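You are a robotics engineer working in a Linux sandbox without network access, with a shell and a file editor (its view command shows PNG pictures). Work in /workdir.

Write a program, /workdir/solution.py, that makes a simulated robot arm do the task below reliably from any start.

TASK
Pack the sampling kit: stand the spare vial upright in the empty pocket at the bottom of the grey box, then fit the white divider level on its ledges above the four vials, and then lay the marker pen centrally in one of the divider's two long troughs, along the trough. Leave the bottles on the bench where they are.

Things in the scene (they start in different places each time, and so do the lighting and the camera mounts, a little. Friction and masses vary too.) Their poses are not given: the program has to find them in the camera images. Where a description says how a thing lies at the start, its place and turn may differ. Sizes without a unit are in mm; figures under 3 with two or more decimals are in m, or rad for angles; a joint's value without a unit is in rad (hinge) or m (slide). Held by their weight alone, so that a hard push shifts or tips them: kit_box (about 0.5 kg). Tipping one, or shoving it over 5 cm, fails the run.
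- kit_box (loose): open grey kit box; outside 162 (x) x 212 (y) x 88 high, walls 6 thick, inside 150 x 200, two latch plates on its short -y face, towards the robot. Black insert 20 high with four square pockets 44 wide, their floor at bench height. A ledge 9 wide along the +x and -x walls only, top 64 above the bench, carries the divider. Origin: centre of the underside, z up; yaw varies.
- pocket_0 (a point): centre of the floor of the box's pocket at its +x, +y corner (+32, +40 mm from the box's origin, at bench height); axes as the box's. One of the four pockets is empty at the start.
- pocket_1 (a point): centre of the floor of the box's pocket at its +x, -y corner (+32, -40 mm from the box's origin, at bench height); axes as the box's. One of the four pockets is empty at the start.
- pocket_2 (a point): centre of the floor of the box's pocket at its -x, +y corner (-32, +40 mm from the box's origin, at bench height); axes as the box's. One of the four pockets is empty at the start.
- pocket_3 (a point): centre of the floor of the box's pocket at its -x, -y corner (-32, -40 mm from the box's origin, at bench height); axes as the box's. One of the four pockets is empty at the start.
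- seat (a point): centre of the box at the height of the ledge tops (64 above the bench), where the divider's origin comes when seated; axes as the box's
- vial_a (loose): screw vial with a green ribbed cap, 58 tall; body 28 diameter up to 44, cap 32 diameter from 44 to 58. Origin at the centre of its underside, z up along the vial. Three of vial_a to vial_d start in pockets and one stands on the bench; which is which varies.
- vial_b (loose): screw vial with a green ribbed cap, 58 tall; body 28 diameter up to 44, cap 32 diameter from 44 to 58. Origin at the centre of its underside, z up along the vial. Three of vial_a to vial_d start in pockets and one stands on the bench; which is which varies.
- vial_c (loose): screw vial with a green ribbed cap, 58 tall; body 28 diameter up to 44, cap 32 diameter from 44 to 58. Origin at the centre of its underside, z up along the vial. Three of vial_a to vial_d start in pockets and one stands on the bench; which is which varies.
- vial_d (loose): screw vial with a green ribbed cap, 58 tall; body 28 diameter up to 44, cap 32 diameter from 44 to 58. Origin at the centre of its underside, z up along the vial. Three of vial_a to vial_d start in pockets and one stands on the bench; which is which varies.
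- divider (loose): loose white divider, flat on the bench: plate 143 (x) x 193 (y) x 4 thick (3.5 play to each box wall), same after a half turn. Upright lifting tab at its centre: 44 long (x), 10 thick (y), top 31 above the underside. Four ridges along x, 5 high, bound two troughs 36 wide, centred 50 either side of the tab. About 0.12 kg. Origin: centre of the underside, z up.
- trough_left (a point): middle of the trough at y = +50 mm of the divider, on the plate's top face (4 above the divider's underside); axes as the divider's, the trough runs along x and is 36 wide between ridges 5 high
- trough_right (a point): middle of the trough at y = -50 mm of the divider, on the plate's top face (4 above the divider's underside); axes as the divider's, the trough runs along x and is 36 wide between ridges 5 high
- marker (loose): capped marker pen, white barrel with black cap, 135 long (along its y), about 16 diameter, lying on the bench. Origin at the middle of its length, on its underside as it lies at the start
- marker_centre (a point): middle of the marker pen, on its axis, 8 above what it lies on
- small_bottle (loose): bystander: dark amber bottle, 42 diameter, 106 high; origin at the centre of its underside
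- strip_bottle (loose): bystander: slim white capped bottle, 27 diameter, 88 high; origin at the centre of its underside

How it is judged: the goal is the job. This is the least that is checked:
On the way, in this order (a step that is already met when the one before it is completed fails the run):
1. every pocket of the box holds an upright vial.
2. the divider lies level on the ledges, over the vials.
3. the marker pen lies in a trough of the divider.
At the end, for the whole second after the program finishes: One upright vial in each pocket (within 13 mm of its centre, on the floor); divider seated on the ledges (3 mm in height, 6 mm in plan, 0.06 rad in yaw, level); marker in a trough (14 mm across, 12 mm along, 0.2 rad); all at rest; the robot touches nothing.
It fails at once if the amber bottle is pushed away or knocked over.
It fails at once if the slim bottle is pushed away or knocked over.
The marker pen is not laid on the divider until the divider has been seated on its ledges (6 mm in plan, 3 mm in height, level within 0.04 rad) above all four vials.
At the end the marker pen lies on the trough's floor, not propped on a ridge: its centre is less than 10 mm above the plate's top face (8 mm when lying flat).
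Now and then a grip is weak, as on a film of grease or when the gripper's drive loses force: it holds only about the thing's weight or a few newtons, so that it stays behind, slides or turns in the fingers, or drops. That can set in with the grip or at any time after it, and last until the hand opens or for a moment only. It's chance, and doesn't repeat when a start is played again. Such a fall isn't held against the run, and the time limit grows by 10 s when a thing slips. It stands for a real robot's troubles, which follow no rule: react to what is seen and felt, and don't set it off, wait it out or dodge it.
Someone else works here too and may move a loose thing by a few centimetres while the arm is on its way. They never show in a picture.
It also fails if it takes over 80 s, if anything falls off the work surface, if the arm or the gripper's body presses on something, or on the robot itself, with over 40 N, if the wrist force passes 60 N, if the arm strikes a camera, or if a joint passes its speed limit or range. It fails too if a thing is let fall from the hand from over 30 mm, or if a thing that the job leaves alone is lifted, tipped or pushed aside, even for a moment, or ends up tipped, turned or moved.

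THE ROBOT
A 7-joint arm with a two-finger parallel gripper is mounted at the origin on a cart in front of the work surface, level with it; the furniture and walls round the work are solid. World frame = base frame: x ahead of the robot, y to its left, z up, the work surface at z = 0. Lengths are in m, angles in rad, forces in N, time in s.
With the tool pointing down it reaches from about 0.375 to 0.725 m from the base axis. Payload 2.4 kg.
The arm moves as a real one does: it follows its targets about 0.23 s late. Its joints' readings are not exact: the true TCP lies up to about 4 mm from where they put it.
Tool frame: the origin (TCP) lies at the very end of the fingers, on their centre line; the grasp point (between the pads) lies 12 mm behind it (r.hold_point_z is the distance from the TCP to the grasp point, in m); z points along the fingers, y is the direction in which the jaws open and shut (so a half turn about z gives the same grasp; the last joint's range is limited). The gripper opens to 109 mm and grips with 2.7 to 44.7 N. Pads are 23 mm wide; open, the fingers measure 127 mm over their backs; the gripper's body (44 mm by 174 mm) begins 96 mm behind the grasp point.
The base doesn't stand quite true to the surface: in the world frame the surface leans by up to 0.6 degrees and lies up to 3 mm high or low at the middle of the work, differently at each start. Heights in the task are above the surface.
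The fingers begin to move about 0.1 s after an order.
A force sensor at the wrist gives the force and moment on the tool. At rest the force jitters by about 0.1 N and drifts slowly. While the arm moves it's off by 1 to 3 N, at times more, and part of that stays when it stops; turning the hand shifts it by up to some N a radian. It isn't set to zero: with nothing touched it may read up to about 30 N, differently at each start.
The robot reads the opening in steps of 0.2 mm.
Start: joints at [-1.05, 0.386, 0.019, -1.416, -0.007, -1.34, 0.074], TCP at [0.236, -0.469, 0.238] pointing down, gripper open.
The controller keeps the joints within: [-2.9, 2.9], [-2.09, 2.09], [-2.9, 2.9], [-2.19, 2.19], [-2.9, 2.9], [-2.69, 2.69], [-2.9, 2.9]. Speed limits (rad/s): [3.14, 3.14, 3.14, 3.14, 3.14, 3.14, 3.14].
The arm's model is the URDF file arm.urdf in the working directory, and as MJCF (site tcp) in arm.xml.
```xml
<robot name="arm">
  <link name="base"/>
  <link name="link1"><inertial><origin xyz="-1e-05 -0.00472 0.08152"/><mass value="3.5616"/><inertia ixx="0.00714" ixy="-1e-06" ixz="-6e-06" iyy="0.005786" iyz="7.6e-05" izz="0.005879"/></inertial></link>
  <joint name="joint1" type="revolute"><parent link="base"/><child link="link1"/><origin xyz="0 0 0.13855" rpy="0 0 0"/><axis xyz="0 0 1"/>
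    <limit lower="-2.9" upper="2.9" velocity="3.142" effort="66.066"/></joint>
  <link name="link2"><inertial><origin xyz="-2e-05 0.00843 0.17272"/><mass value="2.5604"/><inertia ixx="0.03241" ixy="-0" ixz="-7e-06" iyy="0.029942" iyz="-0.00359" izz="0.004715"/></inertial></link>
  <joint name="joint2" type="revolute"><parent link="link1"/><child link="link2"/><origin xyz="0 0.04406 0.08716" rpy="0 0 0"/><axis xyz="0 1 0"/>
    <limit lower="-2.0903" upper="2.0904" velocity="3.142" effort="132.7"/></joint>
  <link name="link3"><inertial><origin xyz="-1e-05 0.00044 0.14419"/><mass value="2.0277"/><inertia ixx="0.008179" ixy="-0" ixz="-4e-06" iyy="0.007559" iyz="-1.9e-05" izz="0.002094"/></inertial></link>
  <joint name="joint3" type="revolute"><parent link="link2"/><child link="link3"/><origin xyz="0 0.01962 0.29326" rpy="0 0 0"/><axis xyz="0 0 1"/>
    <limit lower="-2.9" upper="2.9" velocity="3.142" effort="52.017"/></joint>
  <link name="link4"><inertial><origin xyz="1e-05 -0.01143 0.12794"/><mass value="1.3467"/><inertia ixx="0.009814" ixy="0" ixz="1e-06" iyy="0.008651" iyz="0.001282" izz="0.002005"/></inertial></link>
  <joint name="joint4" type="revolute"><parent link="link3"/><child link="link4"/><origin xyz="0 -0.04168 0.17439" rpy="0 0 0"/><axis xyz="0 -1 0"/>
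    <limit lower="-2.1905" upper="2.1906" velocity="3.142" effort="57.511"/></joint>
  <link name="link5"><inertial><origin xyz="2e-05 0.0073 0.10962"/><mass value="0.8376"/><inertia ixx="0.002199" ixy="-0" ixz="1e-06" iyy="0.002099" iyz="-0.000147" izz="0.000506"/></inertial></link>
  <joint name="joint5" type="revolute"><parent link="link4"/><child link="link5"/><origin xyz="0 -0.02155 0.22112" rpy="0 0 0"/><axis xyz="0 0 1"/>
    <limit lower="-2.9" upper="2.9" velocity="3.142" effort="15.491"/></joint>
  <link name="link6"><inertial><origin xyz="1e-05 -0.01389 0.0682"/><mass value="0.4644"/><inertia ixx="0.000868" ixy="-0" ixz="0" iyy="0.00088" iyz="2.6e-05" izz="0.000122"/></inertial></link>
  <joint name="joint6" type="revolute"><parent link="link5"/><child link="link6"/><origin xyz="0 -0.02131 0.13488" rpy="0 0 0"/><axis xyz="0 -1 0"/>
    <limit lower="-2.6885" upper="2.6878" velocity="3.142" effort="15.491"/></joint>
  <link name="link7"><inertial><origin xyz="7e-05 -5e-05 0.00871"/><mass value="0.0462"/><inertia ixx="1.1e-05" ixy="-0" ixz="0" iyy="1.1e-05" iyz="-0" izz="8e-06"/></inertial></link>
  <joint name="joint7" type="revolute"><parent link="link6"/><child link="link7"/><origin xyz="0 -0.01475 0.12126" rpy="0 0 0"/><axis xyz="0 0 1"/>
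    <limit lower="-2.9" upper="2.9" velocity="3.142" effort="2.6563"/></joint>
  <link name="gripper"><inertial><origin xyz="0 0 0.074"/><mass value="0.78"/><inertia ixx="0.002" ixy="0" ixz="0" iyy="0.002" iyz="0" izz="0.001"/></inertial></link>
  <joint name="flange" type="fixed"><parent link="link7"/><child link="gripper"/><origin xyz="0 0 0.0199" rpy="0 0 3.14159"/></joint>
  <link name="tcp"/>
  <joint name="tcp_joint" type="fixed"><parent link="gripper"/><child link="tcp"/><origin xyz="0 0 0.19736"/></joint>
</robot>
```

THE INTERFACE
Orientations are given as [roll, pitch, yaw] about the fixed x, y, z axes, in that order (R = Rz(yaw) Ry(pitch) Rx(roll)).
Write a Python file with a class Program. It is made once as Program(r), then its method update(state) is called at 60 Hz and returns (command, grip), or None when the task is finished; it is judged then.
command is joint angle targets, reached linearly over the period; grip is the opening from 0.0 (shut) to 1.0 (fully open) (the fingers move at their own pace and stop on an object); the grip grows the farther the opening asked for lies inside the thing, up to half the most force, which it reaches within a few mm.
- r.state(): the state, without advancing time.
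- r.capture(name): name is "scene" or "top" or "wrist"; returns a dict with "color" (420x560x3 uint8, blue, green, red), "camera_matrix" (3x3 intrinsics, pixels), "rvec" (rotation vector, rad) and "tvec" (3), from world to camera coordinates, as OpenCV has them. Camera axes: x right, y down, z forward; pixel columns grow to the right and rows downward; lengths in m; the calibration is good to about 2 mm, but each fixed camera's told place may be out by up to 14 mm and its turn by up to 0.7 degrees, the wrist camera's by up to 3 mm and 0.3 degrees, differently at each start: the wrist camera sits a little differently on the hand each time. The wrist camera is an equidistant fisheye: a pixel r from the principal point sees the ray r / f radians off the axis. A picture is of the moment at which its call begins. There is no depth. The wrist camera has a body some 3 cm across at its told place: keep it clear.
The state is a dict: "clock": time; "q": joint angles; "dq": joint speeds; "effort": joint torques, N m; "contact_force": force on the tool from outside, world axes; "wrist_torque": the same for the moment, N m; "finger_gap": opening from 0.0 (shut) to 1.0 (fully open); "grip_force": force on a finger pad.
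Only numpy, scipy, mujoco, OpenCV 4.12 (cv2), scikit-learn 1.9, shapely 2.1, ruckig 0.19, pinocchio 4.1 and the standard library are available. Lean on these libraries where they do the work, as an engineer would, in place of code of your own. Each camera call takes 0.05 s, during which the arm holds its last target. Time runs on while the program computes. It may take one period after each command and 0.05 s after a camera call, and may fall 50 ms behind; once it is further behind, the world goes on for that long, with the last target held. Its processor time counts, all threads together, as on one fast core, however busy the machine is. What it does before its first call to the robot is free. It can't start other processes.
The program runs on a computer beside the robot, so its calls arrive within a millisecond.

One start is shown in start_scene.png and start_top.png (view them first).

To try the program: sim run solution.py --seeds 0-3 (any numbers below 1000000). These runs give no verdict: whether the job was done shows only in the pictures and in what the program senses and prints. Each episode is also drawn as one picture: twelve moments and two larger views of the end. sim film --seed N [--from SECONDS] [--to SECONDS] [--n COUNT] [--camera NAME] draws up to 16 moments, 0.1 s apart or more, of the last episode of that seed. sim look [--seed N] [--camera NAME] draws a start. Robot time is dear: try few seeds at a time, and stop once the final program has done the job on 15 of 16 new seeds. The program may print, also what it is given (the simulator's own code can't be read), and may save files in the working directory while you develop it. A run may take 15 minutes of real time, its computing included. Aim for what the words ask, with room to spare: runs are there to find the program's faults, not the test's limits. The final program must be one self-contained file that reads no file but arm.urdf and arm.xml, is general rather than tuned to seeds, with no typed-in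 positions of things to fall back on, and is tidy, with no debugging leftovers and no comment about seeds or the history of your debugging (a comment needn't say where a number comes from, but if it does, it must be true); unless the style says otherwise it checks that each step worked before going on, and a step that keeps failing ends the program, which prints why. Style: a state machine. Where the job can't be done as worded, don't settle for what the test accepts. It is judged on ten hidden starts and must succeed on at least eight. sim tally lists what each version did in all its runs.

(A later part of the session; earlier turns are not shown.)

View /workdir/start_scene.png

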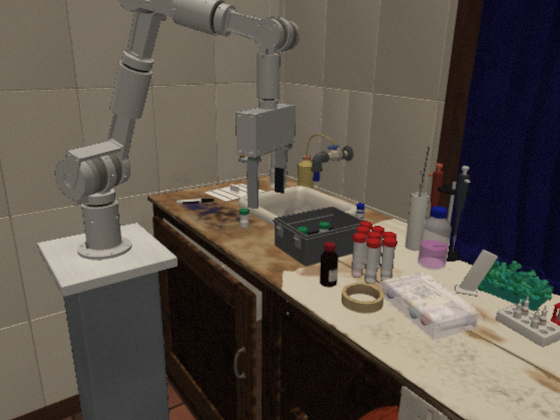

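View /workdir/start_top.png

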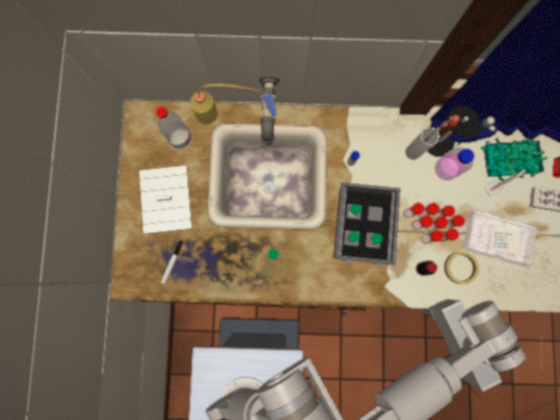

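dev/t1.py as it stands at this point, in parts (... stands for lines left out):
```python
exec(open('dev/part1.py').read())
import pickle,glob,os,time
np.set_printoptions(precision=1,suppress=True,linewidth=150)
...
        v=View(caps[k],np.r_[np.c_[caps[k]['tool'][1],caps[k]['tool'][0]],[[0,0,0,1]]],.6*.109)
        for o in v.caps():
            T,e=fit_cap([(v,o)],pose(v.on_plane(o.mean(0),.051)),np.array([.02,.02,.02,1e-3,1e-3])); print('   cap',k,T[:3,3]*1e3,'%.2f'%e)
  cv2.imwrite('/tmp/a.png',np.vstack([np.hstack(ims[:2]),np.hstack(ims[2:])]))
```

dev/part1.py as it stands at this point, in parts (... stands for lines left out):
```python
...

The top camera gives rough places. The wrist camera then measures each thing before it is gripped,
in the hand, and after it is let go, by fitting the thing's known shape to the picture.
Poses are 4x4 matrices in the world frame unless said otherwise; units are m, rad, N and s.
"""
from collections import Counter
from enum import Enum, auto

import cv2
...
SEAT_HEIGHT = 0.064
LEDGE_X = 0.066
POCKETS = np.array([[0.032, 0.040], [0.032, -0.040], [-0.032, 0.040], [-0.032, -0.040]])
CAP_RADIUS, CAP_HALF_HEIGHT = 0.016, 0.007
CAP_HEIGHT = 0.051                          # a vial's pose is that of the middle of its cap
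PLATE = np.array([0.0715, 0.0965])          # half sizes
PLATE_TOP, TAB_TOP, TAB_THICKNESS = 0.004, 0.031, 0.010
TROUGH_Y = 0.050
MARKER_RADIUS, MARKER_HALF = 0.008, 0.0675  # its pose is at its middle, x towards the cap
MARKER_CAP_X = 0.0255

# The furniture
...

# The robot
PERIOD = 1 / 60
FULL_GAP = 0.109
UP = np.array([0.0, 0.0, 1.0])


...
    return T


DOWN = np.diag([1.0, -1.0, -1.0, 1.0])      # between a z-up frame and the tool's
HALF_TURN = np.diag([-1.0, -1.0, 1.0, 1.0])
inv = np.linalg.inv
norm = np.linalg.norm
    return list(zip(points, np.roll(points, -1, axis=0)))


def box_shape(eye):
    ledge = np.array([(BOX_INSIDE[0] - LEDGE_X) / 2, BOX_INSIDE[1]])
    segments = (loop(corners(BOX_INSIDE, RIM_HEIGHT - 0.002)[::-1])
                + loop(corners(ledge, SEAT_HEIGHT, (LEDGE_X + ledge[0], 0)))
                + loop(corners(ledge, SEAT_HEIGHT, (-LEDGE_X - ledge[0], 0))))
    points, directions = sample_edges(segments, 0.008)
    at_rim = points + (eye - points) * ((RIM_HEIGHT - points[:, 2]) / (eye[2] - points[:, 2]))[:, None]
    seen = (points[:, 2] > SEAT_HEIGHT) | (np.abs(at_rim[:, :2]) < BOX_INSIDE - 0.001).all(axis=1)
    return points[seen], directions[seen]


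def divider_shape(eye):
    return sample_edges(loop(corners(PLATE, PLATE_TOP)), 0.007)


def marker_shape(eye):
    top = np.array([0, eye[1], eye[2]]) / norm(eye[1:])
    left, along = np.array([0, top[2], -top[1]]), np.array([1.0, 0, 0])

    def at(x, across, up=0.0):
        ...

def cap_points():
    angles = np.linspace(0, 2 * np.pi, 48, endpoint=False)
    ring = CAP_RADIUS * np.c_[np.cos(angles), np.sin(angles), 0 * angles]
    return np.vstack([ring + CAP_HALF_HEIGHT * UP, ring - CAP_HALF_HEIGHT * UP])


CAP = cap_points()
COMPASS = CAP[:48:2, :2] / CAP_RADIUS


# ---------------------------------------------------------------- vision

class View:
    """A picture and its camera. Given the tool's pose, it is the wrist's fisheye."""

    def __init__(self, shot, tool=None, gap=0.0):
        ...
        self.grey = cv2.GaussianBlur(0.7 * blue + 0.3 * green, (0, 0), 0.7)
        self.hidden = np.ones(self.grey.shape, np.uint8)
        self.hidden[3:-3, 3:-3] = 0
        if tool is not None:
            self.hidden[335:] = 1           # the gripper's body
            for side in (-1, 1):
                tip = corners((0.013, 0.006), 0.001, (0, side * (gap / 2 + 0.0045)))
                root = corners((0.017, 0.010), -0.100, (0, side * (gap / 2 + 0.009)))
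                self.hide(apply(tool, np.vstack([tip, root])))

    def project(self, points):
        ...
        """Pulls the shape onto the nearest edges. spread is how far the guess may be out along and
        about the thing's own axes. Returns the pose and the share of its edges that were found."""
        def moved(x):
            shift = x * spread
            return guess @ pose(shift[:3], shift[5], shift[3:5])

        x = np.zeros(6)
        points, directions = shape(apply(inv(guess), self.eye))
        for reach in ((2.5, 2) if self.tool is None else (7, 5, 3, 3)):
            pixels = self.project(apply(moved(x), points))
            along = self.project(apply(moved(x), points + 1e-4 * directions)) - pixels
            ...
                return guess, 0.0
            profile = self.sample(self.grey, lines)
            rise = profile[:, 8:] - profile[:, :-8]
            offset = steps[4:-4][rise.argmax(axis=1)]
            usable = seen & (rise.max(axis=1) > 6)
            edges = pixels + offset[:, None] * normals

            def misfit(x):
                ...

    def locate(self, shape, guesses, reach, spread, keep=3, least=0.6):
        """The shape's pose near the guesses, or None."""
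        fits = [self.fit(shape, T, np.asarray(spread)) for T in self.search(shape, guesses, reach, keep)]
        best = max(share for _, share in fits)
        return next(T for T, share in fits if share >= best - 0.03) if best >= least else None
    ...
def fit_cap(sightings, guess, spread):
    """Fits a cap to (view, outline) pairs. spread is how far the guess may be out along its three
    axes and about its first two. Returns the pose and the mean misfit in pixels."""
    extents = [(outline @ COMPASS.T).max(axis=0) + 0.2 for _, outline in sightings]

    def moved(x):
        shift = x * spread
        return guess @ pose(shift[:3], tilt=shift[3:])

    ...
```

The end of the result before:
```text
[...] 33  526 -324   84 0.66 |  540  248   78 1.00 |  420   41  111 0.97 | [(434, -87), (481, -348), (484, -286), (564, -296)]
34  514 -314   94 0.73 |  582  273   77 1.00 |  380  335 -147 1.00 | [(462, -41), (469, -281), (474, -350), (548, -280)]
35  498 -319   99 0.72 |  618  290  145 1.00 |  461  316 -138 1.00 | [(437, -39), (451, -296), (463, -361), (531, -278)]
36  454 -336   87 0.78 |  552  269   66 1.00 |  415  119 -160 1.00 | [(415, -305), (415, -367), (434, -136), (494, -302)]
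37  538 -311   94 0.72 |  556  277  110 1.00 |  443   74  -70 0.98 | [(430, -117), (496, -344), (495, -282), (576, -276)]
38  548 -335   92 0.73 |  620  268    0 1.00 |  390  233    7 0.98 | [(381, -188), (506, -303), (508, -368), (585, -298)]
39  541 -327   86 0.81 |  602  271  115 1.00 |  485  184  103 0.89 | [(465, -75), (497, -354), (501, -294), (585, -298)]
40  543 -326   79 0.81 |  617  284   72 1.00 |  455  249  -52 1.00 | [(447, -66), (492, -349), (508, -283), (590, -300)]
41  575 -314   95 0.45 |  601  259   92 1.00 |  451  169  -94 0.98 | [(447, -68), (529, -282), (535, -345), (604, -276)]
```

```bash
cd /workdir; python3 - <<'E'
s=open('dev/part1.py').read()
a=s.index('def box_shape'); b=s.index('def divider_shape')
s=s[:a]+'''def box_shape(eye):
    ledge = np.array([(BOX_INSIDE[0] - LEDGE_X) / 2, BOX_INSIDE[1]])
    # The rim is rounded: its edges show a little lower and farther out than the walls' top edges.
    segments = (loop(corners(BOX_INSIDE + 0.001, RIM_HEIGHT - 0.002)[::-1])
                + loop(corners(BOX_OUTSIDE + 0.0016, RIM_HEIGHT - 0.003)[::-1])[1::2])
    for side in (-1, 1):
        segments += loop(corners(ledge - 0.0002, SEAT_HEIGHT, (side * (LEDGE_X + ledge[0]), 0)))
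    for pocket in POCKETS:
        for a, b in loop(corners(POCKET_HALF, 0, pocket)):
            height = INSERT_HEIGHT if np.cross(b - a, eye - a)[2] < 0 else 0
            segments.append((a + height * UP, b + height * UP))
    points, directions = sample_edges(segments, 0.01)
    at_rim = points + (eye - points) * ((RIM_HEIGHT - points[:, 2]) / (eye[2] - points[:, 2]))[:, None]
    seen = (points[:, 2] > SEAT_HEIGHT) | (np.abs(at_rim[:, :2]) < BOX_INSIDE - 0.001).all(axis=1)
    return points[seen], directions[seen]


'''+s[b:]
s=s.replace("CAP_RADIUS, CAP_HALF_HEIGHT = 0.016, 0.007\n","POCKET_HALF, INSERT_HEIGHT = 0.022, 0.020\nCAP_RADIUS, CAP_HALF_HEIGHT = 0.016, 0.007\nCAP_SEEN_RADIUS = 0.0154\n")
s=s.replace("ring = CAP_RADIUS *","ring = CAP_SEEN_RADIUS *").replace(":2] / CAP_RADIUS",":2] / CAP_SEEN_RADIUS").replace("max(axis=0) + 0.2 for","max(axis=0) + 0.65 for")
s=s.replace("MARKER_CAP_X = 0.0255","MARKER_CAP_X = 0.0225")
s=s.replace('''            offset = steps[4:-4][rise.argmax(axis=1)]
            usable = seen & (rise.max(axis=1) > 6)
''','''            peaks = (rise == cv2.dilate(rise, np.ones((1, 9), np.uint8))) & (rise > 6)
            merit = peaks * rise / (np.abs(rise) + 25) * np.exp(-(steps[4:-4] / reach) ** 2)
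            offset = steps[4:-4][merit.argmax(axis=1)]
            usable = seen & peaks.any(axis=1)
''')
s=s.replace("(7, 5, 3, 3)","(6, 4, 3, 3)")
s=s.replace("0.001, (0, side * (gap / 2 + 0.0045))","-0.001, (0, side * (gap / 2 + 0.0045))").replace("(0.017, 0.010), -0.100","(0.017, 0.010), 0.100")
s=s.replace("self.tool","self.hand").replace("tool=None","hand=None").replace("hand = tool","hand = hand").replace("if tool is","if hand is").replace("apply(tool,","apply(hand,").replace("Given the tool's pose","Given the hand's pose")
s=s.replace("units are m, rad, N and s.\n","units are m, rad, N and s.\nThe hand's frame is at the TCP: x to the wrist camera's side, y across the jaws, z up the fingers.\n")
s=s.replace("DOWN = np.diag([1.0, -1.0, -1.0, 1.0])      # between a z-up frame and the tool's\n","")
s=s.replace("from collections import Counter\n","from collections import deque\n")
open('dev/part1.py','w').write(s)
E
cat > dev/part2.py <<'E'


# ---------------------------------------------------------------- arm

class Setback(Exception):
    """A step did not work."""


# Limits of speed, acceleration and jerk along a path
FREE, CARRYING, CAREFUL = (0.42, 1.6, 10.0), (0.32, 0.9, 6.0), (0.12, 0.6, 5.0)

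# Outermost points of the gripper's body and of the camera, in the hand's frame
HAND_HULL = np.vstack([corners((0.022, 0.087), 0.108), corners((0.018, 0.018), 0.165, (0.072, 0.016))])
WRIST_HEIGHT, WRIST_RADIUS = 0.33, 0.098


def turned_to_suit(grasp):
    """Of a grasp and its half turn, the one in the last joint's range whose camera is farther
    from the wall."""
    heading = np.arctan2(grasp[1, 3], grasp[0, 3])
    options = [T for T in (grasp, grasp @ HALF_TURN) if abs(wrap(yaw_of(T) - heading)) < 2.7]
    return min(options, key=lambda T: T[1, 0])


def clear_of_wall(grasp, pivot):
    """The grasp, leaned away from the wall about the pivot as far as the robot needs to clear it."""
    for lean in np.arange(0, 0.5, 0.01):
        hand = pose(pivot, tilt=(lean, 0)) @ pose(-pivot) @ grasp
        farthest = max(apply(hand, HAND_HULL)[:, 1].max(), apply(hand, WRIST_HEIGHT * UP)[1] + WRIST_RADIUS)
        if farthest < WALL_LIMIT_Y:
            return hand
    raise Setback("it is too close to the wall")


class Arm:
    """Moves the hand and the fingers. The generators yield once for each control period."""

    def __init__(self, robot):
        self.model = mujoco.MjModel.from_xml_path("arm.xml")
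        self.data = mujoco.MjData(self.model)
        self.robot = robot
        self.state = robot.state()
        self.q = np.array(self.state["q"])
        self.gap = FULL_GAP
        self.held_gap = None                # the fingers' gap on what they hold

    def forward(self, q):
        self.data.qpos[:] = q
        mujoco.mj_kinematics(self.model, self.data)
        hand = np.eye(4)
        hand[:3, :3] = self.data.site_xmat[0].reshape(3, 3) * [1, -1, -1]
        hand[:3, 3] = self.data.site_xpos[0]
        return hand

    def inverse(self, hand):
        """Joint angles for a pose near the present one, with the third joint drawn towards zero."""
        q, jacobian = self.q.copy(), np.zeros((7, 7))
        jacobian[6, 2] = 1
        for _ in range(3):
            now = self.forward(q)
            mujoco.mj_comPos(self.model, self.data)
            mujoco.mj_jacSite(self.model, self.data, jacobian[:3], jacobian[3:6], 0)
            turn = Rotation.from_matrix(hand[:3, :3] @ now[:3, :3].T).as_rotvec()
            error = np.r_[hand[:3, 3] - now[:3, 3], turn, 0.97 * self.q[2] - q[2]]
            q += np.linalg.solve(jacobian.T @ jacobian + 1e-5 * np.eye(7), jacobian.T @ error)
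        if norm(error) > 0.002 or (np.abs(q) > self.model.jnt_range[:, 1] - 0.015).any():
            raise Setback("the place is out of the arm's reach")
        return q

    @property
    def hand(self):
        return self.forward(self.state["q"])

    @property
    def aim(self):
        return self.forward(self.q)

    @property
    def force(self):
        return np.array(self.state["contact_force"])

    @property
    def opening(self):
        return self.state["finger_gap"] * FULL_GAP

    def look(self):
        self.state = self.robot.state()
        return View(self.robot.capture("wrist"), self.hand, self.opening)

    def tick(self):
        yield
        if self.held_gap is not None and self.opening < self.held_gap - 0.005:
            self.held_gap = None
            raise Setback("it slipped out of the fingers")

    def wait(self, seconds, until=lambda: False):
        for _ in range(round(seconds / PERIOD)):
            yield from self.tick()
            if until():
                break

    @staticmethod
    def coordinates(hand):
        heading = np.arctan2(hand[1, 3], hand[0, 3])
        return np.r_[hand[:3, 3], heading + wrap(yaw_of(hand) - heading), tilt_of(hand)]

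    def move(self, *targets, pace=FREE, guarded=True):
        """Goes through the targets on straight lines with rounded corners, and comes to rest."""
        stops = np.array([self.coordinates(T) for T in (self.aim, *targets)])
        legs, end, overlap = [], 0.0, 0.0
        for change in np.diff(stops, axis=0):
            length = max(norm(change[:3]) + 0.4 * norm(change[4:]), 0.25 * abs(change[3]), 1e-5)
            request, profile = InputParameter(1), Trajectory(1)
            request.current_position, request.target_position = [0.0], [length]
            request.max_velocity, request.max_acceleration, request.max_jerk = ([limit] for limit in pace)
            Ruckig(1).calculate(request, profile)
            start = end - min(overlap, profile.duration / 2)
            legs.append((start, profile, change / length))
            end, overlap = start + profile.duration, min(0.3, profile.duration / 2)
        clock, forces = 0.0, deque([self.force], maxlen=20)
        while clock < end + 0.8 and (clock < end or np.abs(self.state["q"] - self.q).max() > 0.002):
            for step in PERIOD * 0.8 ** np.arange(20):
                now = stops[0] + sum(way * profile.at_time(np.clip(clock + step - start, 0, profile.duration))[0][0]
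                                     for start, profile, way in legs)
                q = self.inverse(pose(now[:3], now[3], now[4:]))
                if np.abs(q - self.q).max() < JOINT_SPEED * PERIOD:
                    break
            clock, self.q = clock + step, q
            yield from self.tick()
            forces.append(self.force)
            if guarded and norm(forces[-1] - forces[0]) > BUMP_FORCE:
                self.q = np.array(self.state["q"])
                raise Setback("the hand met something")

    def touch_down(self, travel, speed=0.012):
        """Lowers the hand until it meets something; returns whether it did."""
        free, hand = self.force[2], self.aim
        for depth in np.arange(0, travel + 0.3 * speed, speed * PERIOD):
            self.q = self.inverse(raised(hand, -min(depth, travel)))
            yield from self.tick()
            if self.force[2] - free > TOUCH_FORCE:
                self.q = self.inverse(at_height(hand, self.hand[2, 3] + 0.0003))
                yield from self.wait(0.25)
                return True
        return False

    def grip(self, width):
        self.gap = max(width - 0.012, 0.0)
        yield from self.wait(1.0, lambda: self.opening < width + 0.002)
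        yield from self.wait(0.35)
        if not width - 0.0055 < self.opening < width + 0.004:
            raise Setback("the fingers did not close on it")
        self.held_gap = self.opening

    def release(self, gap):
        self.held_gap, self.gap = None, gap
        yield from self.wait(1.0, lambda: self.opening > gap - 0.001)
        yield from self.wait(0.1)


# ---------------------------------------------------------------- the job

class State(Enum):
    SURVEY = auto()
    INSPECT_BOX = auto()
    FIND_VIAL = auto()
    STAND_VIAL_UP = auto()
    PICK_VIAL = auto()
    PLACE_VIAL = auto()
    CHECK_VIALS = auto()
    FIND_DIVIDER = auto()
    PICK_DIVIDER = auto()
    PLACE_DIVIDER = auto()
    CHECK_DIVIDER = auto()
    FIND_MARKER = auto()
    PICK_MARKER = auto()
    PLACE_MARKER = auto()
    CHECK_MARKER = auto()
    RECOVER = auto()
    DONE = auto()
    FAILED = auto()


MOST_SETBACKS = 4                           # for each thing
LOOK_HEIGHT = 0.145                         # of the fingertips: clear of the box and the bottles
OVER_RIM = RIM_HEIGHT + 0.025               # of a carried thing's underside
SEAT = pose(SEAT_HEIGHT * UP)
TROUGHS = [SEAT @ pose((0, y, PLATE_TOP + MARKER_RADIUS)) for y in (-TROUGH_Y, TROUGH_Y)]

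# How far a guess may be out: along x, y, z and about x, y, z
FROM_AFAR = (0.01, 0.01, 0.001, 0.001, 0.001, 0.1)
LYING_FLAT = (0.01, 0.01, 0.006, 0.006, 0.006, 0.1)
ANY_WAY = (0.02, 0.02, 0.03, 0.2, 0.2, 0.2)
IN_HAND = (0.006, 0.004, 0.008, 0.01, 0.08, 0.02)
STANDING = np.array([0.03, 0.03, 0.01, 0.001, 0.001])
FALLEN = np.array([0.05, 0.05, 0.05, 1.0, 1.0])


class Thing:
    """A thing to be packed and what is known of it."""

    def __init__(self, name, width, find, place):
        self.name, self.width, self.find, self.place = name, width, find, place
        self.pose = None
        self.held = None                    # its pose in the hand's frame
        self.setbacks = 0


class Program:
    """A state machine. Each state is the generator method of its name and returns the next state;
    a Setback raised in any state leads to RECOVER, and too many of them to FAILED."""

    def __init__(self, r):
        cv2.setNumThreads(1)
        self.robot, self.arm = r, Arm(r)
        self.park = self.arm.aim            # out of the top camera's way
        self.vial = Thing("vial", 2 * CAP_RADIUS, State.FIND_VIAL, State.PLACE_VIAL)
        self.divider = Thing("divider", TAB_THICKNESS, State.FIND_DIVIDER, State.PLACE_DIVIDER)
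        self.marker = Thing("marker", 2 * MARKER_RADIUS, State.FIND_MARKER, State.PLACE_MARKER)
        self.thing = self.vial
        self.box = None
        self.pocket = None                  # pose in the box of a vial in the empty pocket
        self.packed = []                    # poses in the box of the other vials
        self.enter(State.SURVEY)

    def enter(self, state):
        self.state = state
        self.steps = None if state in (State.DONE, State.FAILED) else getattr(self, state.name.lower())()

    def update(self, state):
        self.arm.state = state
        while self.steps is not None:
            try:
                next(self.steps)
                return self.arm.q, self.arm.gap / FULL_GAP
            except StopIteration as finished:
                self.enter(finished.value)
            except Setback as why:
                print(f"{state['clock']:.1f} s, {self.state.name}: {why}")
                self.thing.setbacks += 1
                self.enter(State.RECOVER if self.thing.setbacks <= MOST_SETBACKS else State.FAILED)
        print("The kit is packed." if self.state is State.DONE else
              f"Stopped: packing the {self.thing.name} keeps failing, for the reasons above.")
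        return None

    # ------------------------------------------------------------ looking

    def from_above(self, thing):
        """Finds a thing anywhere on the bench with the top camera; None if it is not seen."""
        view = View(self.robot.capture("top"))
        if thing is self.vial:
            caps = [pose(view.on_plane(outline.mean(axis=0), CAP_HEIGHT)) for outline in view.caps()]
            caps = [T for T in caps if (np.abs(T[:2, 3] - BENCH_MIDDLE) < BENCH_REACH).all()]
            return next((T for T in caps if not self.over_box(T)), None)
        shape, z = (divider_shape, 0) if thing is self.divider else (marker_shape, MARKER_RADIUS)
        guesses = [pose((*BENCH_MIDDLE, z), yaw) for yaw in np.radians(range(0, 360, 5))]
        return view.locate(shape, guesses, BENCH_REACH, FROM_AFAR, keep=6)

    def over_box(self, T, margin=0.0):
        return (np.abs((inv(self.box) @ T)[:2, 3]) < BOX_OUTSIDE + margin).all()

    def box_in(self, view):
        """The box's pose, near where it last was, or None."""
        box, share = view.fit(box_shape, self.box, LYING_FLAT)
        if share > 0.7 and apart(box, self.box) < 0.002:
            return box
        guesses = [self.box @ pose(yaw=yaw) for yaw in np.arange(-0.36, 0.37, 0.03)]
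        return view.locate(box_shape, guesses, 0.07, LYING_FLAT, least=0.45)

    def measure_box(self, view):
        box = self.box_in(view)
        if box is None:
            raise Setback("the box is not seen")
        self.box = box

    def look_into_box(self):
        above = self.box @ pose((-0.06, -0.015, LOOK_HEIGHT))
        yield from self.arm.move(at_height(self.arm.aim, max(self.arm.aim[2, 3], LOOK_HEIGHT - 0.01)), above)
        return self.arm.look()

    def standing_vials(self, view):
        """For each pocket, the pose in the box of the vial that stands in it, or None."""
        vials = []
        for pocket in POCKETS:
            guess = self.box @ pose((*pocket, CAP_HEIGHT))
            cap = self.standing_vial(view, guess)
            in_pocket = cap is not None and apart(cap, guess) < 0.013 and abs(cap[2, 3] - guess[2, 3]) < 0.01
            vials.append(inv(self.box) @ cap if in_pocket else None)
        return vials

    @staticmethod
    def standing_vial(view, guess, without=()):
        outline = view.nearest_cap(guess[:3, 3], without)
        if outline is None:
            return None
        guess = pose(view.on_plane(outline.mean(axis=0), guess[2, 3]) - guess[:3, 3]) @ guess
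        cap, misfit = fit_cap([(view, outline)], guess, STANDING)
        return cap if misfit < 0.9 else None

    def packed_vials(self):
        return [self.box @ T for T in self.packed]

    def fallen_vial(self, views, near):
        """The spare vial's pose, however it lies, from several views; None if it is not seen."""
        sightings = [(view, view.nearest_cap(near, self.packed_vials())) for view in views]
        sightings = [(view, outline) for view, outline in sightings if outline is not None]
        if len(sightings) < 2:
            return None
        guesses = [pose(near, yaw) @ pose(tilt=(0, tilt))
                   for yaw in np.radians(range(0, 360, 90)) for tilt in (0.4, 1.2)]
        cap, misfit = min((fit_cap(sightings, T, FALLEN) for T in guesses), key=lambda fit: fit[1])

        def paleness_of_body(T):
            body = apply(T, np.outer(np.linspace(-0.04, -0.015, 12), UP))
            return sum(view.sample(view.grey, view.project(body)[None]).mean() for view in views)

        ways = [cap, cap @ pose(tilt=(np.pi, 0))]
        cap = max(ways, key=paleness_of_body if abs(cap[2, 2]) < 0.7 else lambda T: T[2, 2])
        return pose(cap[:3, 3], np.arctan2(cap[1, 2], cap[0, 2]), tilt_of(cap)) if misfit < 2.5 else None

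    def at_rest(self, view):
        """The thing's pose if it lies as it last did, within a few centimetres; else None."""
        last = self.thing.pose
        if self.thing is self.vial:
            return self.standing_vial(view, last, self.packed_vials())
        shape = divider_shape if self.thing is self.divider else marker_shape
        guesses = [last @ pose(yaw=yaw) for yaw in np.arange(-0.6, 0.61, 0.04)]
        return view.locate(shape, guesses, 0.07, LYING_FLAT, least=0.7)

    def anywhere(self, view):
        """The divider's or the marker's pose after a fall: on the bench, in the box or propped up."""
        middle = self.thing.pose[:2, 3]
        if self.thing is self.divider:
            shape, reach, lift = divider_shape, 0.09, 0.0
            yaws = yaw_of(self.thing.pose) + np.arange(-0.48, 0.49, 0.06)
            ways = [(1, 0), (-1, 0), (0, 1), (0, -1)]
        else:
            shape, reach, lift = marker_shape, 0.12, MARKER_RADIUS
            yaws = np.radians(range(0, 360, 5))
            ways = [(0, 1), (0, -1)]
        lies = [(0, 0), (0.01, 0.13)]
        if self.over_box(self.thing.pose, 0.12):
            lies += [(SEAT_HEIGHT + 0.003, 0), (RIM_HEIGHT, 0), (0.078, 0.17), (0.085, 0.35), (0.05, 0.65)]
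        guesses = [pose((*middle, self.box[2, 3] + z + lift), yaw) @ pose(tilt=tilt * np.array(way))
                   for z, tilt in lies for way in (ways if tilt else ways[:1]) for yaw in yaws]
        return view.locate(shape, guesses, reach, ANY_WAY, keep=12)

    def in_hand(self, view):
        """Measures the thing's pose in the hand; returns whether it was seen."""
        thing = self.thing
        if thing is self.vial:
            found = self.standing_vial(view, view.hand @ thing.held)
            if found is not None and norm((inv(view.hand) @ found)[:3, 3]) > 0.03:
                found = None
        else:
            shape = divider_shape if thing is self.divider else marker_shape
            found, share = view.fit(shape, view.hand @ thing.held, IN_HAND)
            if share < 0.85:
                guesses = [view.hand @ pose(slide * UP) @ thing.held @ pose(tilt=(0, swing))
                           for slide in (0, -0.006, -0.012) for swing in np.arange(-0.4, 0.41, 0.08)]
                found = view.locate(shape, guesses, 0.015, IN_HAND, keep=5, least=0.5)
        if found is not None:
            thing.held = inv(view.hand) @ found
        return found is not None

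    def hide_held(self, view):
        held = view.hand @ self.thing.held
        if self.thing is self.divider:
            view.hide_divider(held)
        elif self.thing is self.vial:
            view.hide(apply(held, np.vstack([CAP, CAP - (CAP_HEIGHT - CAP_HALF_HEIGHT) * UP])))
        else:
            view.hide(apply(held, corners((MARKER_HALF + 0.004, MARKER_RADIUS + 0.003), 0)))

    def follow_divider(self, view):
        """Measures the seated divider, and takes it that the box has moved as the divider has."""
        guesses = [self.divider.pose @ pose(yaw=yaw) for yaw in np.arange(-0.36, 0.37, 0.03)]
        divider = view.locate(divider_shape, guesses, 0.07, LYING_FLAT, least=0.5)
        if divider is None:
            raise Setback("the divider is not seen in the box")
        self.box = divider @ inv(self.divider.pose) @ self.box
        self.divider.pose = divider

    def seated(self, divider):
        off = inv(self.box @ SEAT) @ divider
        return (norm(off[:2, 3]) < 0.006 and abs(off[2, 3]) < 0.005 and norm(tilt_of(off)) < 0.04
                and abs(wrap(yaw_of(off), np.pi)) < 0.05)

    def in_trough(self, marker):
        offs = [inv(self.divider.pose @ inv(SEAT) @ trough) @ marker for trough in TROUGHS]
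        return any(abs(off[0, 3]) < 0.007 and abs(off[1, 3]) + MARKER_HALF * abs(off[1, 0]) < 0.012
                   and abs(off[2, 3]) < 0.008 for off in offs)

    # ------------------------------------------------------------ handling

    def grasp(self):
        """The hand's pose for gripping the thing where it is."""
        T = self.thing.pose
        if self.thing is self.vial:
            grasp = pose(T[:3, 3] - 0.016 * UP, yaw_of(self.box))
        elif self.thing is self.divider:
            grasp = T @ pose((PLATE_TOP + 0.008) * UP)
        else:
            along = T[:3, 0]
            grasp = (pose(T[:3, 3], np.arctan2(along[1], along[0]))
                     @ pose(tilt=(0, -np.arcsin(along[2]))) @ pose(-MARKER_BITE * UP))
        return clear_of_wall(turned_to_suit(grasp), T[:3, 3])

    def look_at_thing(self):
        self.arm.gap = self.thing.width + 0.026
        yield from self.arm.move(at_height(self.grasp(), LOOK_HEIGHT))
        return self.arm.look()

    def look_everywhere(self):
        """Clears the top camera's view, looks for the thing with it, and starts over."""
        yield from self.arm.move(pose((LANE_X, self.box[1, 3], self.park[2, 3]), yaw_of(self.box)), self.park)
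        found = self.from_above(self.thing)
        self.thing.pose = raised(self.box, SEAT_HEIGHT) if found is None else found
        raise Setback("it is not where it was expected")

    def hover(self, height):
        """Comes to a height above the grasp, following the thing if it has been moved."""
        for _ in range(4):
            before = self.thing.pose
            yield from self.arm.move(raised(self.grasp(), height))
            found = self.at_rest(self.arm.look())
            if found is None:
                raise Setback("it is not seen from close by")
            self.thing.pose = found
            if apart(found, before) < 0.004 and abs(wrap(yaw_of(found) - yaw_of(before))) < 0.06:
                return
        raise Setback("it does not keep still")

    def grip_and_lift(self, height, most_slide):
        """Grips the thing, lifts it a little and checks that it came along as it was gripped."""
        arm, thing = self.arm, self.thing
        yield from arm.grip(thing.width)
        grasp = arm.aim
        thing.held = inv(arm.hand) @ thing.pose
        self.in_hand(arm.look())
        gripped = thing.held
        yield from arm.move(raised(grasp, height), pace=CAREFUL, guarded=False)
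        seen = self.in_hand(arm.look())
        change = thing.held - gripped
        if not seen or norm(change[:3, 3]) > most_slide or norm(change[:3, 0]) > 0.1:
            yield from arm.touch_down(height, speed=0.02)
            yield from arm.release(thing.width + 0.012)
            raise Setback("it slid in the fingers")

    def carry(self, spot):
        """Takes the thing towards the box, low over the bench and round the sink."""
        arm, held = self.arm, self.thing.held
        here, over = arm.aim, self.box @ pose((-0.05, 0, OVER_RIM - SEAT_HEIGHT)) @ spot @ inv(held)
        climb_y, route = self.box[1, 3] + 0.31, [here]
        if here[1, 3] > climb_y + 0.05:
            turn_y = min(here[1, 3], WALL_LIMIT_Y - 0.17)
            route.append(pose((LANE_X - here[0, 3], turn_y - here[1, 3], 0)) @ here)
            route.append(pose((LANE_X, climb_y, here[2, 3]), yaw_of(over), tilt_of(over)))
        return route[1:] + [at_height(route[-1], max(over[2, 3], here[2, 3]))]

    def facing(self, spot):
        """Of a spot in the box and its half turn, the one that suits the thing as it is held."""
        return spot if self.thing.held[0, 0] > 0 else spot @ HALF_TURN

    def hand_for(self, spot, offset):
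        """The hand's pose that holds the thing at an offset from a spot in the box."""
        return self.box @ pose(offset) @ spot @ inv(self.thing.held)

    def line_up(self, spot, offset, route=()):
        """Holds the thing at an offset from its spot, until the camera agrees that it is there."""
        for _ in range(4):
            target = self.hand_for(spot, offset)
            yield from self.arm.move(*route, target, pace=CARRYING)
            view, route = self.arm.look(), ()
            self.in_hand(view)
            self.hide_held(view)
            if self.thing is self.marker:
                self.follow_divider(view)
            else:
                self.measure_box(view)
            if apart(target, self.hand_for(spot, offset)) < 0.004:
                return
        raise Setback("it does not line up with the box")

    def lower_onto(self, spot, margin):
        """Sets the thing down on its spot by feel."""
        yield from self.arm.move(self.hand_for(spot, margin * UP), pace=CAREFUL)
        yield from self.arm.touch_down(2 * margin)
        self.thing.pose = self.box @ spot

    # ------------------------------------------------------------ states

    def survey(self):
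        yield from self.arm.wait(PERIOD)
        view = View(self.robot.capture("top"))
        guesses = [pose((*BENCH_MIDDLE, 0), yaw) for yaw in np.radians(range(-180, 0, 4))]
        self.box = view.locate(box_shape, guesses, BENCH_REACH, FROM_AFAR, least=0.25)
        if self.box is None:
            raise Setback("the top camera does not see the box")
        for thing in (self.vial, self.divider, self.marker):
            thing.pose = self.from_above(thing)
            if thing.pose is None:
                raise Setback(f"the top camera does not see the {thing.name}")
        return State.INSPECT_BOX

    def inspect_box(self):
        view = yield from self.look_into_box()
        self.measure_box(view)
        vials = self.standing_vials(view)
        empty = [pocket for pocket, vial in zip(POCKETS, vials) if vial is None]
        if len(empty) != 1:
            raise Setback(f"{len(empty)} pockets look empty")
        self.pocket = pose((*empty[0], CAP_HEIGHT))
        self.packed = [vial for vial in vials if vial is not None]
        return State.FIND_VIAL

    def find_vial(self):
        vial = self.vial
        view = yield from self.look_at_thing()
        on_bench = pose((*vial.pose[:2, 3], self.box[2, 3] + CAP_HEIGHT), yaw_of(self.box))
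        found = self.standing_vial(view, on_bench, self.packed_vials())
        if found is not None and abs(found[2, 3] - on_bench[2, 3]) < 0.012 and not self.over_box(found):
            vial.pose = found
            return State.PICK_VIAL
        if self.over_box(vial.pose, 0.03):
            self.arm.gap = FULL_GAP
            view = yield from self.look_into_box()
            self.measure_box(view)
            if all(T is not None for T in self.standing_vials(view)):
                return State.CHECK_VIALS
        outline = view.nearest_cap(on_bench[:3, 3], self.packed_vials())
        if outline is None:
            yield from self.look_everywhere()
        near, views = view.on_plane(outline.mean(axis=0), 0.03), []
        self.arm.gap = FULL_GAP
        for side in (-0.055, 0.025):
            above = pose((*near[:2], LOOK_HEIGHT - 0.02), yaw_of(self.box))
            yield from self.arm.move(above @ pose((-0.06, side, 0)))
            views.append(self.arm.look())
        found = self.fallen_vial(views, near)
        if found is None:
            raise Setback("how it lies cannot be made out")
        if norm(tilt_of(found)) < 0.15:
            vial.pose = pose(found[:3, 3], yaw_of(self.box))
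            return State.PICK_VIAL
        vial.pose = found
        return State.STAND_VIAL_UP

    def stand_vial_up(self):
        """Takes a fallen vial by its cap to the open bench and turns it upright there."""
        arm, vial = self.arm, self.vial
        arm.gap = vial.width + 0.012
        grasp = turned_to_suit(pose(vial.pose[:3, 3] - 0.007 * UP, yaw_of(vial.pose)))
        grasp = clear_of_wall(grasp, vial.pose[:3, 3])
        yield from arm.move(at_height(grasp, OVER_RIM), raised(grasp, 0.03), pace=CARRYING)
        yield from arm.touch_down(0.03, speed=0.025)
        yield from arm.grip(vial.width)
        held = inv(arm.hand) @ vial.pose
        tilt = np.arctan2(held[0, 2], held[2, 2])       # of the vial in the hand, about the jaws
        bench = pose((LANE_X + 0.02, self.box[1, 3] + 0.33, self.box[2, 3]), -np.pi / 2)

        def hand_at(cap_height, pitch, cap=held[:3, 3]):
            return bench @ pose(cap_height * UP, tilt=(0, pitch)) @ pose(-cap)

        clear = OVER_RIM + 0.04 if self.over_box(grasp, 0.03) else 0.06
        route = [at_height(grasp, clear), hand_at(clear, 0)]
        while abs(tilt) > 1.0:
            side = np.sign(tilt)
            pitch = side * np.pi / 2 - tilt
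            yield from arm.move(*route, hand_at(CAP_RADIUS + 0.008, pitch))
            yield from arm.touch_down(0.016, speed=0.02)
            yield from arm.release(vial.width + 0.012)
            tilt, route = side * np.pi / 4, []
            yield from arm.move(hand_at(CAP_RADIUS + 0.004, tilt))
            yield from arm.grip(vial.width)
            route = [raised(arm.aim, 0.05)]
        yield from arm.move(*route, hand_at(CAP_HEIGHT + 0.02, -tilt), hand_at(CAP_HEIGHT + 0.01, -tilt))
        yield from arm.touch_down(0.022, speed=0.02)
        vial.pose = bench @ pose(CAP_HEIGHT * UP)
        yield from arm.release(vial.width + 0.026)
        yield from arm.move(raised(arm.aim, 0.04))
        return State.FIND_VIAL

    def pick_vial(self):
        if self.over_box(self.vial.pose):
            self.arm.gap = self.vial.width + 0.012
        yield from self.hover(0.036)
        yield from self.arm.move(self.grasp(), pace=CAREFUL)
        yield from self.grip_and_lift(0.015, most_slide=0.006)
        return State.PLACE_VIAL

    def place_vial(self):
        climb = at_height(self.arm.aim, self.hand_for(self.pocket, OVER_RIM * UP)[2, 3])
        yield from self.line_up(self.pocket, OVER_RIM * UP, [climb])
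        yield from self.line_up(self.pocket, (INSERT_HEIGHT + 0.015) * UP)
        yield from self.lower_onto(self.pocket, 0.006)
        yield from self.arm.release(self.vial.width + 0.012)
        return State.CHECK_VIALS

    def check_vials(self):
        view = yield from self.look_into_box()
        self.measure_box(view)
        if any(vial is None for vial in self.standing_vials(view)):
            raise Setback("not every pocket holds an upright vial")
        self.thing = self.divider
        return State.FIND_DIVIDER

    def find_divider(self):
        view = yield from self.look_at_thing()
        found = self.anywhere(view) if self.divider.setbacks else self.at_rest(view)
        if found is None:
            yield from self.look_everywhere()
        self.divider.pose = found
        return State.CHECK_DIVIDER if self.seated(found) else State.PICK_DIVIDER

    def pick_divider(self):
        yield from self.hover(0.034)
        yield from self.arm.move(self.grasp(), pace=CAREFUL)
        yield from self.grip_and_lift(0.03, most_slide=0.004)
        return State.PLACE_DIVIDER

    def place_divider(self):
        seat, rim = self.facing(SEAT), RIM_HEIGHT - SEAT_HEIGHT
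        # Held short of the seat, the divider leaves the far half of the box in view.
        yield from self.line_up(seat, (-0.05, 0, OVER_RIM - SEAT_HEIGHT), self.carry(seat))
        yield from self.line_up(seat, (rim + 0.008) * UP, [self.hand_for(seat, (rim + 0.02) * UP)])
        yield from self.arm.move(self.hand_for(seat, (rim + 0.005) * UP), pace=CAREFUL)
        if (yield from self.arm.touch_down(0.012, speed=0.016)):
            raise Setback("it caught on the rim")
        yield from self.lower_onto(seat, 0.004)
        yield from self.arm.release(self.divider.width + 0.02)
        return State.CHECK_DIVIDER

    def check_divider(self):
        view = yield from self.look_into_box()
        self.confirm_divider(view)
        self.thing = self.marker
        return State.FIND_MARKER

    def confirm_divider(self, view):
        self.follow_divider(view)
        divider, _ = view.fit(divider_shape, self.divider.pose, ANY_WAY)
        view.hide_divider(divider)
        self.measure_box(view)
        if not self.seated(divider):
            raise Setback("the divider does not lie level on the ledges")

    def find_marker(self):
        view = yield from self.look_at_thing()
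        found = None if self.marker.setbacks else self.at_rest(view)
        if found is None:
            found = self.anywhere(view)
        if found is None:
            yield from self.look_everywhere()
        self.marker.pose = found
        return State.CHECK_MARKER if self.in_trough(found) else State.PICK_MARKER

    def pick_marker(self):
        arm = self.arm
        yield from self.hover(0.03)
        # The fingertips feel for what the marker lies on, then grip just above it.
        arm.gap = self.marker.width + 0.012
        grasp = self.grasp()
        low_tip = (arm.gap / 2 + FINGER_THICKNESS) * abs(grasp[2, 1])
        yield from arm.move(raised(grasp, 0.004 + low_tip), pace=CAREFUL)
        if (yield from arm.touch_down(0.016)):
            yield from arm.move(raised(arm.aim, max(MARKER_RADIUS - MARKER_BITE - low_tip, 0)), guarded=False)
        yield from self.grip_and_lift(0.02, most_slide=0.007)
        return State.PLACE_MARKER

    def place_marker(self):
        trough = self.facing(inv(self.box) @ self.divider.pose @ inv(SEAT) @ TROUGHS[0])
        yield from self.line_up(trough, (OVER_RIM - SEAT_HEIGHT) * UP, self.carry(trough))
        yield from self.lower_onto(trough, 0.008)
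        # Lifted a little, the fingers open over the trough's ridges.
        yield from self.arm.release(self.marker.width + 0.002)
        yield from self.arm.move(raised(self.arm.aim, 0.003), pace=CAREFUL, guarded=False)
        yield from self.arm.release(self.marker.width + 0.014)
        return State.CHECK_MARKER

    def check_marker(self):
        view = yield from self.look_into_box()
        marker = self.at_rest(view)
        self.confirm_divider(view)
        if marker is None or not self.in_trough(marker):
            raise Setback("the marker does not lie centrally in a trough")
        return State.DONE

    def recover(self):
        """Backs away, and takes the present thing's step up again."""
        arm, thing = self.arm, self.thing
        yield from arm.wait(0.3)
        if self.pocket is None:
            return State.SURVEY if self.marker.pose is None else State.INSPECT_BOX
        if arm.held_gap is not None:
            yield from arm.move(raised(arm.aim, 0.015), pace=CAREFUL, guarded=False)
            return thing.place
        yield from arm.release(max(arm.gap, thing.width + 0.008))
        yield from arm.move(at_height(arm.aim, max(arm.aim[2, 3], LOOK_HEIGHT)), guarded=False)
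        return thing.find
E
python3 - <<'E'
s=open('/workdir/dev/part1.py').read()+open('/workdir/dev/part2.py').read()
s=s.replace("FULL_GAP = 0.109\n","FULL_GAP, FINGER_THICKNESS = 0.109, 0.009\nJOINT_SPEED = 2.4\nTOUCH_FORCE, BUMP_FORCE = 2.5, 12.0\nMARKER_BITE = 0.005                         # how far the fingertips reach below the marker's axis\n")
# a dropped thing is looked for under the hand
s=s.replace('''class Setback(Exception):
    """A step did not work."""
''','''class Setback(Exception):
    """A step did not work."""


class Dropped(Setback):
    """The fingers have lost what they held."""
''').replace('raise Setback("it slipped out','raise Dropped("it slipped out')
s=s.replace('''                self.thing.setbacks += 1
''','''                if isinstance(why, Dropped):
                    last = self.arm.hand @ self.thing.held
                    self.thing.pose = pose(last[:3, 3], yaw_of(last))
                self.thing.setbacks += 1
''')
s=s.replace("        held = inv(arm.hand) @ vial.pose\n","        held = vial.held = inv(arm.hand) @ vial.pose\n")
s=s.replace("        while abs(tilt) > 1.0:","        if abs(tilt) > 1.0:").replace("tilt, route = side * np.pi / 4, []","tilt = side * np.pi / 4")
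s=s.replace('''        thing.held = inv(arm.hand) @ thing.pose
''','''        held = inv(arm.hand) @ thing.pose
        # The pads square the thing up; it keeps only its pitch about the jaws.
        way = np.sign(held[0, 0])
        thing.held = pose(held[:3, 3], np.arccos(way), (0, -way * np.arcsin(held[2, 0])))
''')
s=s.replace("shift = x * spread\n            return guess @ pose(shift[:3], shift[5]","shift = x * spread\n            return guess @ pose(shift[:3], shift[5]").replace("self.fit(shape, T, np.asarray(spread))","self.fit(shape, T, spread)")
open('/workdir/solution.py','w').write(s)
E
cat > dev/tail.py <<'E'

import pickle
np.set_printoptions(precision=1,suppress=True,linewidth=170)
def show(T): return 'None' if T is None else '%s %s'%(T[:3,3]*1e3, np.degrees(np.r_[yaw_of(T),tilt_of(T)]))
_P=Program
class Program(_P):
    def __init__(s,r):
        s.L=[]; s.shots=[]; s.trace=[]
        class R:
            def state(_): return r.state()
            def capture(_,n):
                st=r.state(); c=r.capture(n)
                s.shots.append(dict(c,name=n,hand=s.arm.forward(st['q']),gap=st['finger_gap']*.109,t=st['clock'],state=s.state.name,box=s.box,thing=s.thing.name,pose=s.thing.pose,held=s.thing.held,packed=s.packed)); s.say('shot',len(s.shots)-1,n,show(s.shots[-1]['hand'])); return c
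        s.f0=r.state()['contact_force']; s.tag='%.3f'%s.f0[0]; s.file=open('data/run_%s.pkl'%s.tag,'wb'); s.n=[0,0,0]; print('tag',s.tag)
        _P.__init__(s,R())
        td=s.arm.touch_down
        def touch(*a,**k):
            z=s.arm.aim[2,3]; n=len(s.trace); res=yield from td(*a,**k); f=[t[1][2] for t in s.trace[n:]]
            s.say('touch',res,'after %.1f of %.1f, peak %.1f'%((z-s.arm.aim[2,3])*1e3,a[0]*1e3,max(f)-f[0])); return res
        s.arm.touch_down=touch
    def say(s,*a): s.L.append('%5.1f '%s.arm.state['clock']+' '.join(map(str,a)))
    def flush(s):
        pickle.dump((s.L[s.n[0]:],s.shots[s.n[1]:],s.trace[s.n[2]:]),s.file); s.file.flush(); s.n=[len(s.L),len(s.shots),len(s.trace)]
    def enter(s,st): _P.enter(s,st); s.t_in=s.arm.state['clock']; s.say('==',st.name,'gap %.1f force %.1f'%(s.arm.opening*1e3,s.arm.state['grip_force']))
    def measure_box(s,v): _P.measure_box(s,v); s.say('   box',show(s.box))
    def follow_divider(s,v): _P.follow_divider(s,v); s.say('   div',show(s.divider.pose))
    def in_hand(s,v): r=_P.in_hand(s,v); s.say('   held',r,show(s.thing.held)); return r
    def at_rest(s,v): r=_P.at_rest(s,v); s.say('   rest',show(r)); return r
    def anywhere(s,v): r=_P.anywhere(s,v); s.say('   anywhere',show(r)); return r
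    def fallen_vial(s,*a): r=_P.fallen_vial(s,*a); s.say('   fallen',show(r)); return r
    def standing_vials(s,v): r=_P.standing_vials(s,v); s.say('   RES vials',*[None if T is None else T[:3,3]*1e3-np.r_[p*1e3,51] for T,p in zip(r,POCKETS)]); return r
    def seated(s,d): s.say('   RES seat',show(inv(s.box@SEAT)@d)); return _P.seated(s,d)
    def in_trough(s,m): s.say('   RES trough',show(inv(s.divider.pose)@m)); return _P.in_trough(s,m)
    def update(s,st):
        s.trace.append((st['clock'],st['contact_force']-s.f0,st['finger_gap']*109,st['grip_force'],s.arm.forward(st['q'])[:3,3]*1e3,s.arm.held_gap is not None))
        try: out=_P.update(s,st)
        except Exception: s.flush(); raise
        if out is None or len(s.trace)%20==0: s.flush()
        return s.fault(st,out) if out is not None else None
    def fault(s,st,out): return out
E
cat > dev/lib.py <<'E'
import pickle,sys,glob,os
exec(open('/workdir/solution.py').read())
np.set_printoptions(precision=1,suppress=True,linewidth=170)
def show(T): return 'None' if T is None else '%s %s'%(T[:3,3]*1e3, np.degrees(np.r_[yaw_of(T),tilt_of(T)]))
def load(tag):
    f=open(f'/workdir/data/run_{tag}.pkl','rb'); o=[[],[],[]]
    while True:
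        try: x=pickle.load(f)
        except Exception: return o
        for a,b in zip(o,x): a+=b
def view(c): return View(c,c['hand'],c['gap']) if c['name']=='wrist' else View(c)
if __name__=='__main__':
    L,S,T=load(sys.argv[1]); a,b=(float(sys.argv[2]),float(sys.argv[3])) if len(sys.argv)>2 else (0,999)
    print('\n'.join(l for l in L if a<=float(l[:5])<=b)); ims=[]
    for i,c in enumerate(S):
        if (c['name']=='wrist' or c['t']>3) and a<=c['t']<=b:
            im=c['color'].copy(); cv2.putText(im,'%d %.1f %s'%(i,c['t'],c['state']),(5,410),0,.8,(0,255,255),2); ims.append(cv2.resize(im,None,fx=.7,fy=.7,interpolation=cv2.INTER_AREA))
    ims+=[0*ims[0]]*(-len(ims)%5); cv2.imwrite('/tmp/a.png',np.vstack([np.hstack(ims[i:i+5]) for i in range(0,len(ims),5)]))
E
cat > dev/run.sh <<'E'
cd /workdir; cat solution.py dev/tail.py $2 > dev/logged.py; sim run dev/logged.py --seeds $1
E
OMP_NUM_THREADS=1 python3 dev/t2.py | head -24;  OMP_NUM_THREADS=1 python3 dev/t1.py | grep -E "cap|box"
```

```text
z3.4 [0.99 0.76 0.92 1.33] [0.23 0.49 0.24 0.25] [0.25 0.27 0.27 0.  ] [-2.93  2.02  1.08 -2.76] [ 0.   -0.57 -0.29  1.14]
z3.5 [0.96 0.89 0.93 1.06] [0.19 0.78 0.19 0.39] [0.2  0.   0.43 0.23] [-2.29  1.52  0.94 -2.15] [ 0.   -0.7  -0.24  1.62]
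marker 0.011181713858388303 [np.float64(3.223570065185593)]
z1.2 [0.97 0.98 1.09 0.9 ] [0.24 0.26 0.47 0.24] [0.   0.29 0.28 0.  ] [1.82 1.24 2.7  0.9 ] [ 0.   -0.3  -0.3   3.48]
z1.1 [1.1  1.12 0.93 1.02] [0.18 0.42 0.41 0.19] [ 0.2   0.49  0.23 -0.23] [1.71 0.8  1.21 0.86] [ 0.   -0.37 -0.26  2.86]
marker 0.0072101868969008595 [np.float64(3.2293534607131766)]
z5.2 [0.94 1.02 0.9  0.93] [0.24 0.49 0.24 0.49] [0.12 0.55 0.27  nan] [-2.92  1.84  1.13 -2.74] [ 0.14  0.   -0.29  0.99]
z5.3 [0.96 1.04 0.88 0.88] [0.18 0.58 0.36 0.58] [ 0.2   0.23  0.42 -2.7 ] [-2.27  1.31  0.87 -2.13] [ 0.23 -0.23 -0.47  1.4 ]
marker 0.00945979299775397 [np.float64(2.7688960210621376)]
 0  537 -337   78 0.73 |  604  240   93 1.00 |  383  260 -160 0.99 | [(444, -44), (487, -362), (502, -294), (582, -316)]
 1  596 -295   97 0.72 |  593  344   95 0.99 |  521  202   18 0.99 | [(454, -68), (554, -266), (560, -332), (629, -259)]
 2  561 -317   82 0.77 |  578  287   85 1.00 |  376  255  110 0.97 | [(481, -61), (517, -343), (526, -279), (604, -294)]
 3  431 -324   92 0.71 |  594  256   83 1.00 |  446  325 -110 1.00 | [(391, -358), (390, -291), (435, -115), (468, -291)]
 4  525 -306   82 0.80 |  536  334   94 1.00 |  356  224   50 0.97 | [(408, -65), (482, -332), (492, -271), (571, -284)]
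 5  556 -304   87 0.69 |  593  282  175 1.00 |  464  328   94 0.97 | [(432, -34), (518, -333), (518, -271), (598, -275)]
 6  545 -310   86 0.78 |  604  285   82 1.00 |  426  289   94 0.88 | [(467, -105), (505, -277), (506, -336), (585, -279)]
 7  450 -307   85 0.79 |  611  327   66 0.69 |  433  255  118 0.97 | [(405, -334), (409, -270), (466, -171), (493, -283)]
 8  548 -311   84 0.75 |  574  304   77 1.00 |  393  216  115 0.97 | [(446, -65), (502, -340), (514, -277), (590, -285)]
 9  565 -334   96 0.74 |  630  265   69 1.00 |  377  269  -44 0.99 | [(441, -95), (525, -304), (531, -366), (604, -297)]
10  570 -301   85 0.70 |  559  302   16 1.00 |  384  328   79 0.97 | [(440, -15), (528, -328), (536, -263), (613, -272), (729, -877)]
11  463 -313   79 0.73 |  555  304   82 1.00 |  397  168  150 0.99 | [(414, -337), (422, -60), (426, -276), (508, -290)]
12  576 -298   80 0.67 |  621  268   96 1.00 |  436  210 -134 0.99 | [(454, 14), (532, -320), (546, -262), (624, -273)]
13  561 -322   85 0.79 |  624  307   83 1.00 |  441  172  -47 0.94 | [(452, -47), (517, -348), (525, -285), (600, -293)]
14  470 -338   99 0.77 |  593  315   87 1.00 |  358  337  114 0.97 | [(422, -54), (426, -312), (436, -378), (504, -297)]
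box_shape (array([ 537.3, -336.7,   -0. ]), array([78.5, -0. ,  0. ])) 0.7272727272727273 0.147043266
   2 box_shape (array([ 532.8, -331.6,    3.4]), array([79.1, -0. , -0. ])) 0.9177489177489178 0.04714703900000006
   3 box_shape (array([ 532.2, -331.7,    3.5]), array([79.1, -0. , -0.1])) 0.8629032258064516 0.04631980800000002
   cap 2 [ 497.5 -289.2   54.1] 0.32
   cap 2 [ 577.5 -310.4   57.3] 0.31
   cap 2 [ 484.6 -357.5   60.2] 0.17
   cap 3 [ 497.  -289.2   53.1] 0.35
   cap 3 [ 577.1 -310.6   55.5] 0.32
   cap 3 [ 483.8 -357.7   57.2] 0.19
   cap 4 [436.  -43.   56.1] 0.24
   cap 5 [435.5 -43.4  55.2] 0.32
box_shape (array([ 548.1, -299.7,   -0. ]), array([96., -0.,  0.])) 0.7272727272727273 0.15092945699999993
   2 box_shape (array([ 562.3, -314.1,    1.2]), array([96.,  0.,  0.])) 0.9260869565217391 0.04374962800000004
   3 box_shape (array([ 561.8, -314.3,    1.1]), array([96. ,  0. ,  0.1])) 0.8702928870292888 0.044866866000000005
   cap 2 [ 597.6 -277.3   49.1] 0.40
   cap 2 [ 520.9 -284.9   53.3] 0.25
   cap 2 [ 527.4 -350.5   57.1] 0.20
   cap 3 [ 597.  -277.7   49.7] 0.42
   cap 3 [ 520.6 -284.8   51.6] 0.30
   cap 3 [ 526.9 -350.7   55.8] 0.23
   cap 4 [424.4 -87.9  48.6] 0.21
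   cap 5 [424.  -88.3  49.7] 0.30
box_shape (array([ 524.4, -337.7,   -0. ]), array([87.7, -0. ,  0. ])) 0.8008658008658008 0.139800653
   2 box_shape (array([ 524.6, -330.3,    5.2]), array([87.2, -0. ,  0. ])) 0.9118942731277533 0.04368281600000001
   3 box_shape (array([ 524.1, -330.6,    5.3]), array([87.2, -0. ,  0. ])) 0.8666666666666667 0.045635507999999936
   cap 2 [ 439.4 -118.2   48.4] 0.21
   cap 2 [ 484.  -297.7   59.9] 0.23
   cap 2 [ 564.5 -297.5   57.1] 0.25
   cap 2 [ 486.6 -357.8   60.2] 0.15
   cap 3 [ 483.3 -297.3   56.7] 0.30
   cap 3 [ 564.4 -297.3   55. ] 0.44
   cap 3 [ 486.  -358.1   59. ] 0.20
   cap 4 [ 439.7 -125.7   54. ] 0.23
   cap 5 [ 439.4 -126.3   54. ] 0.34
```

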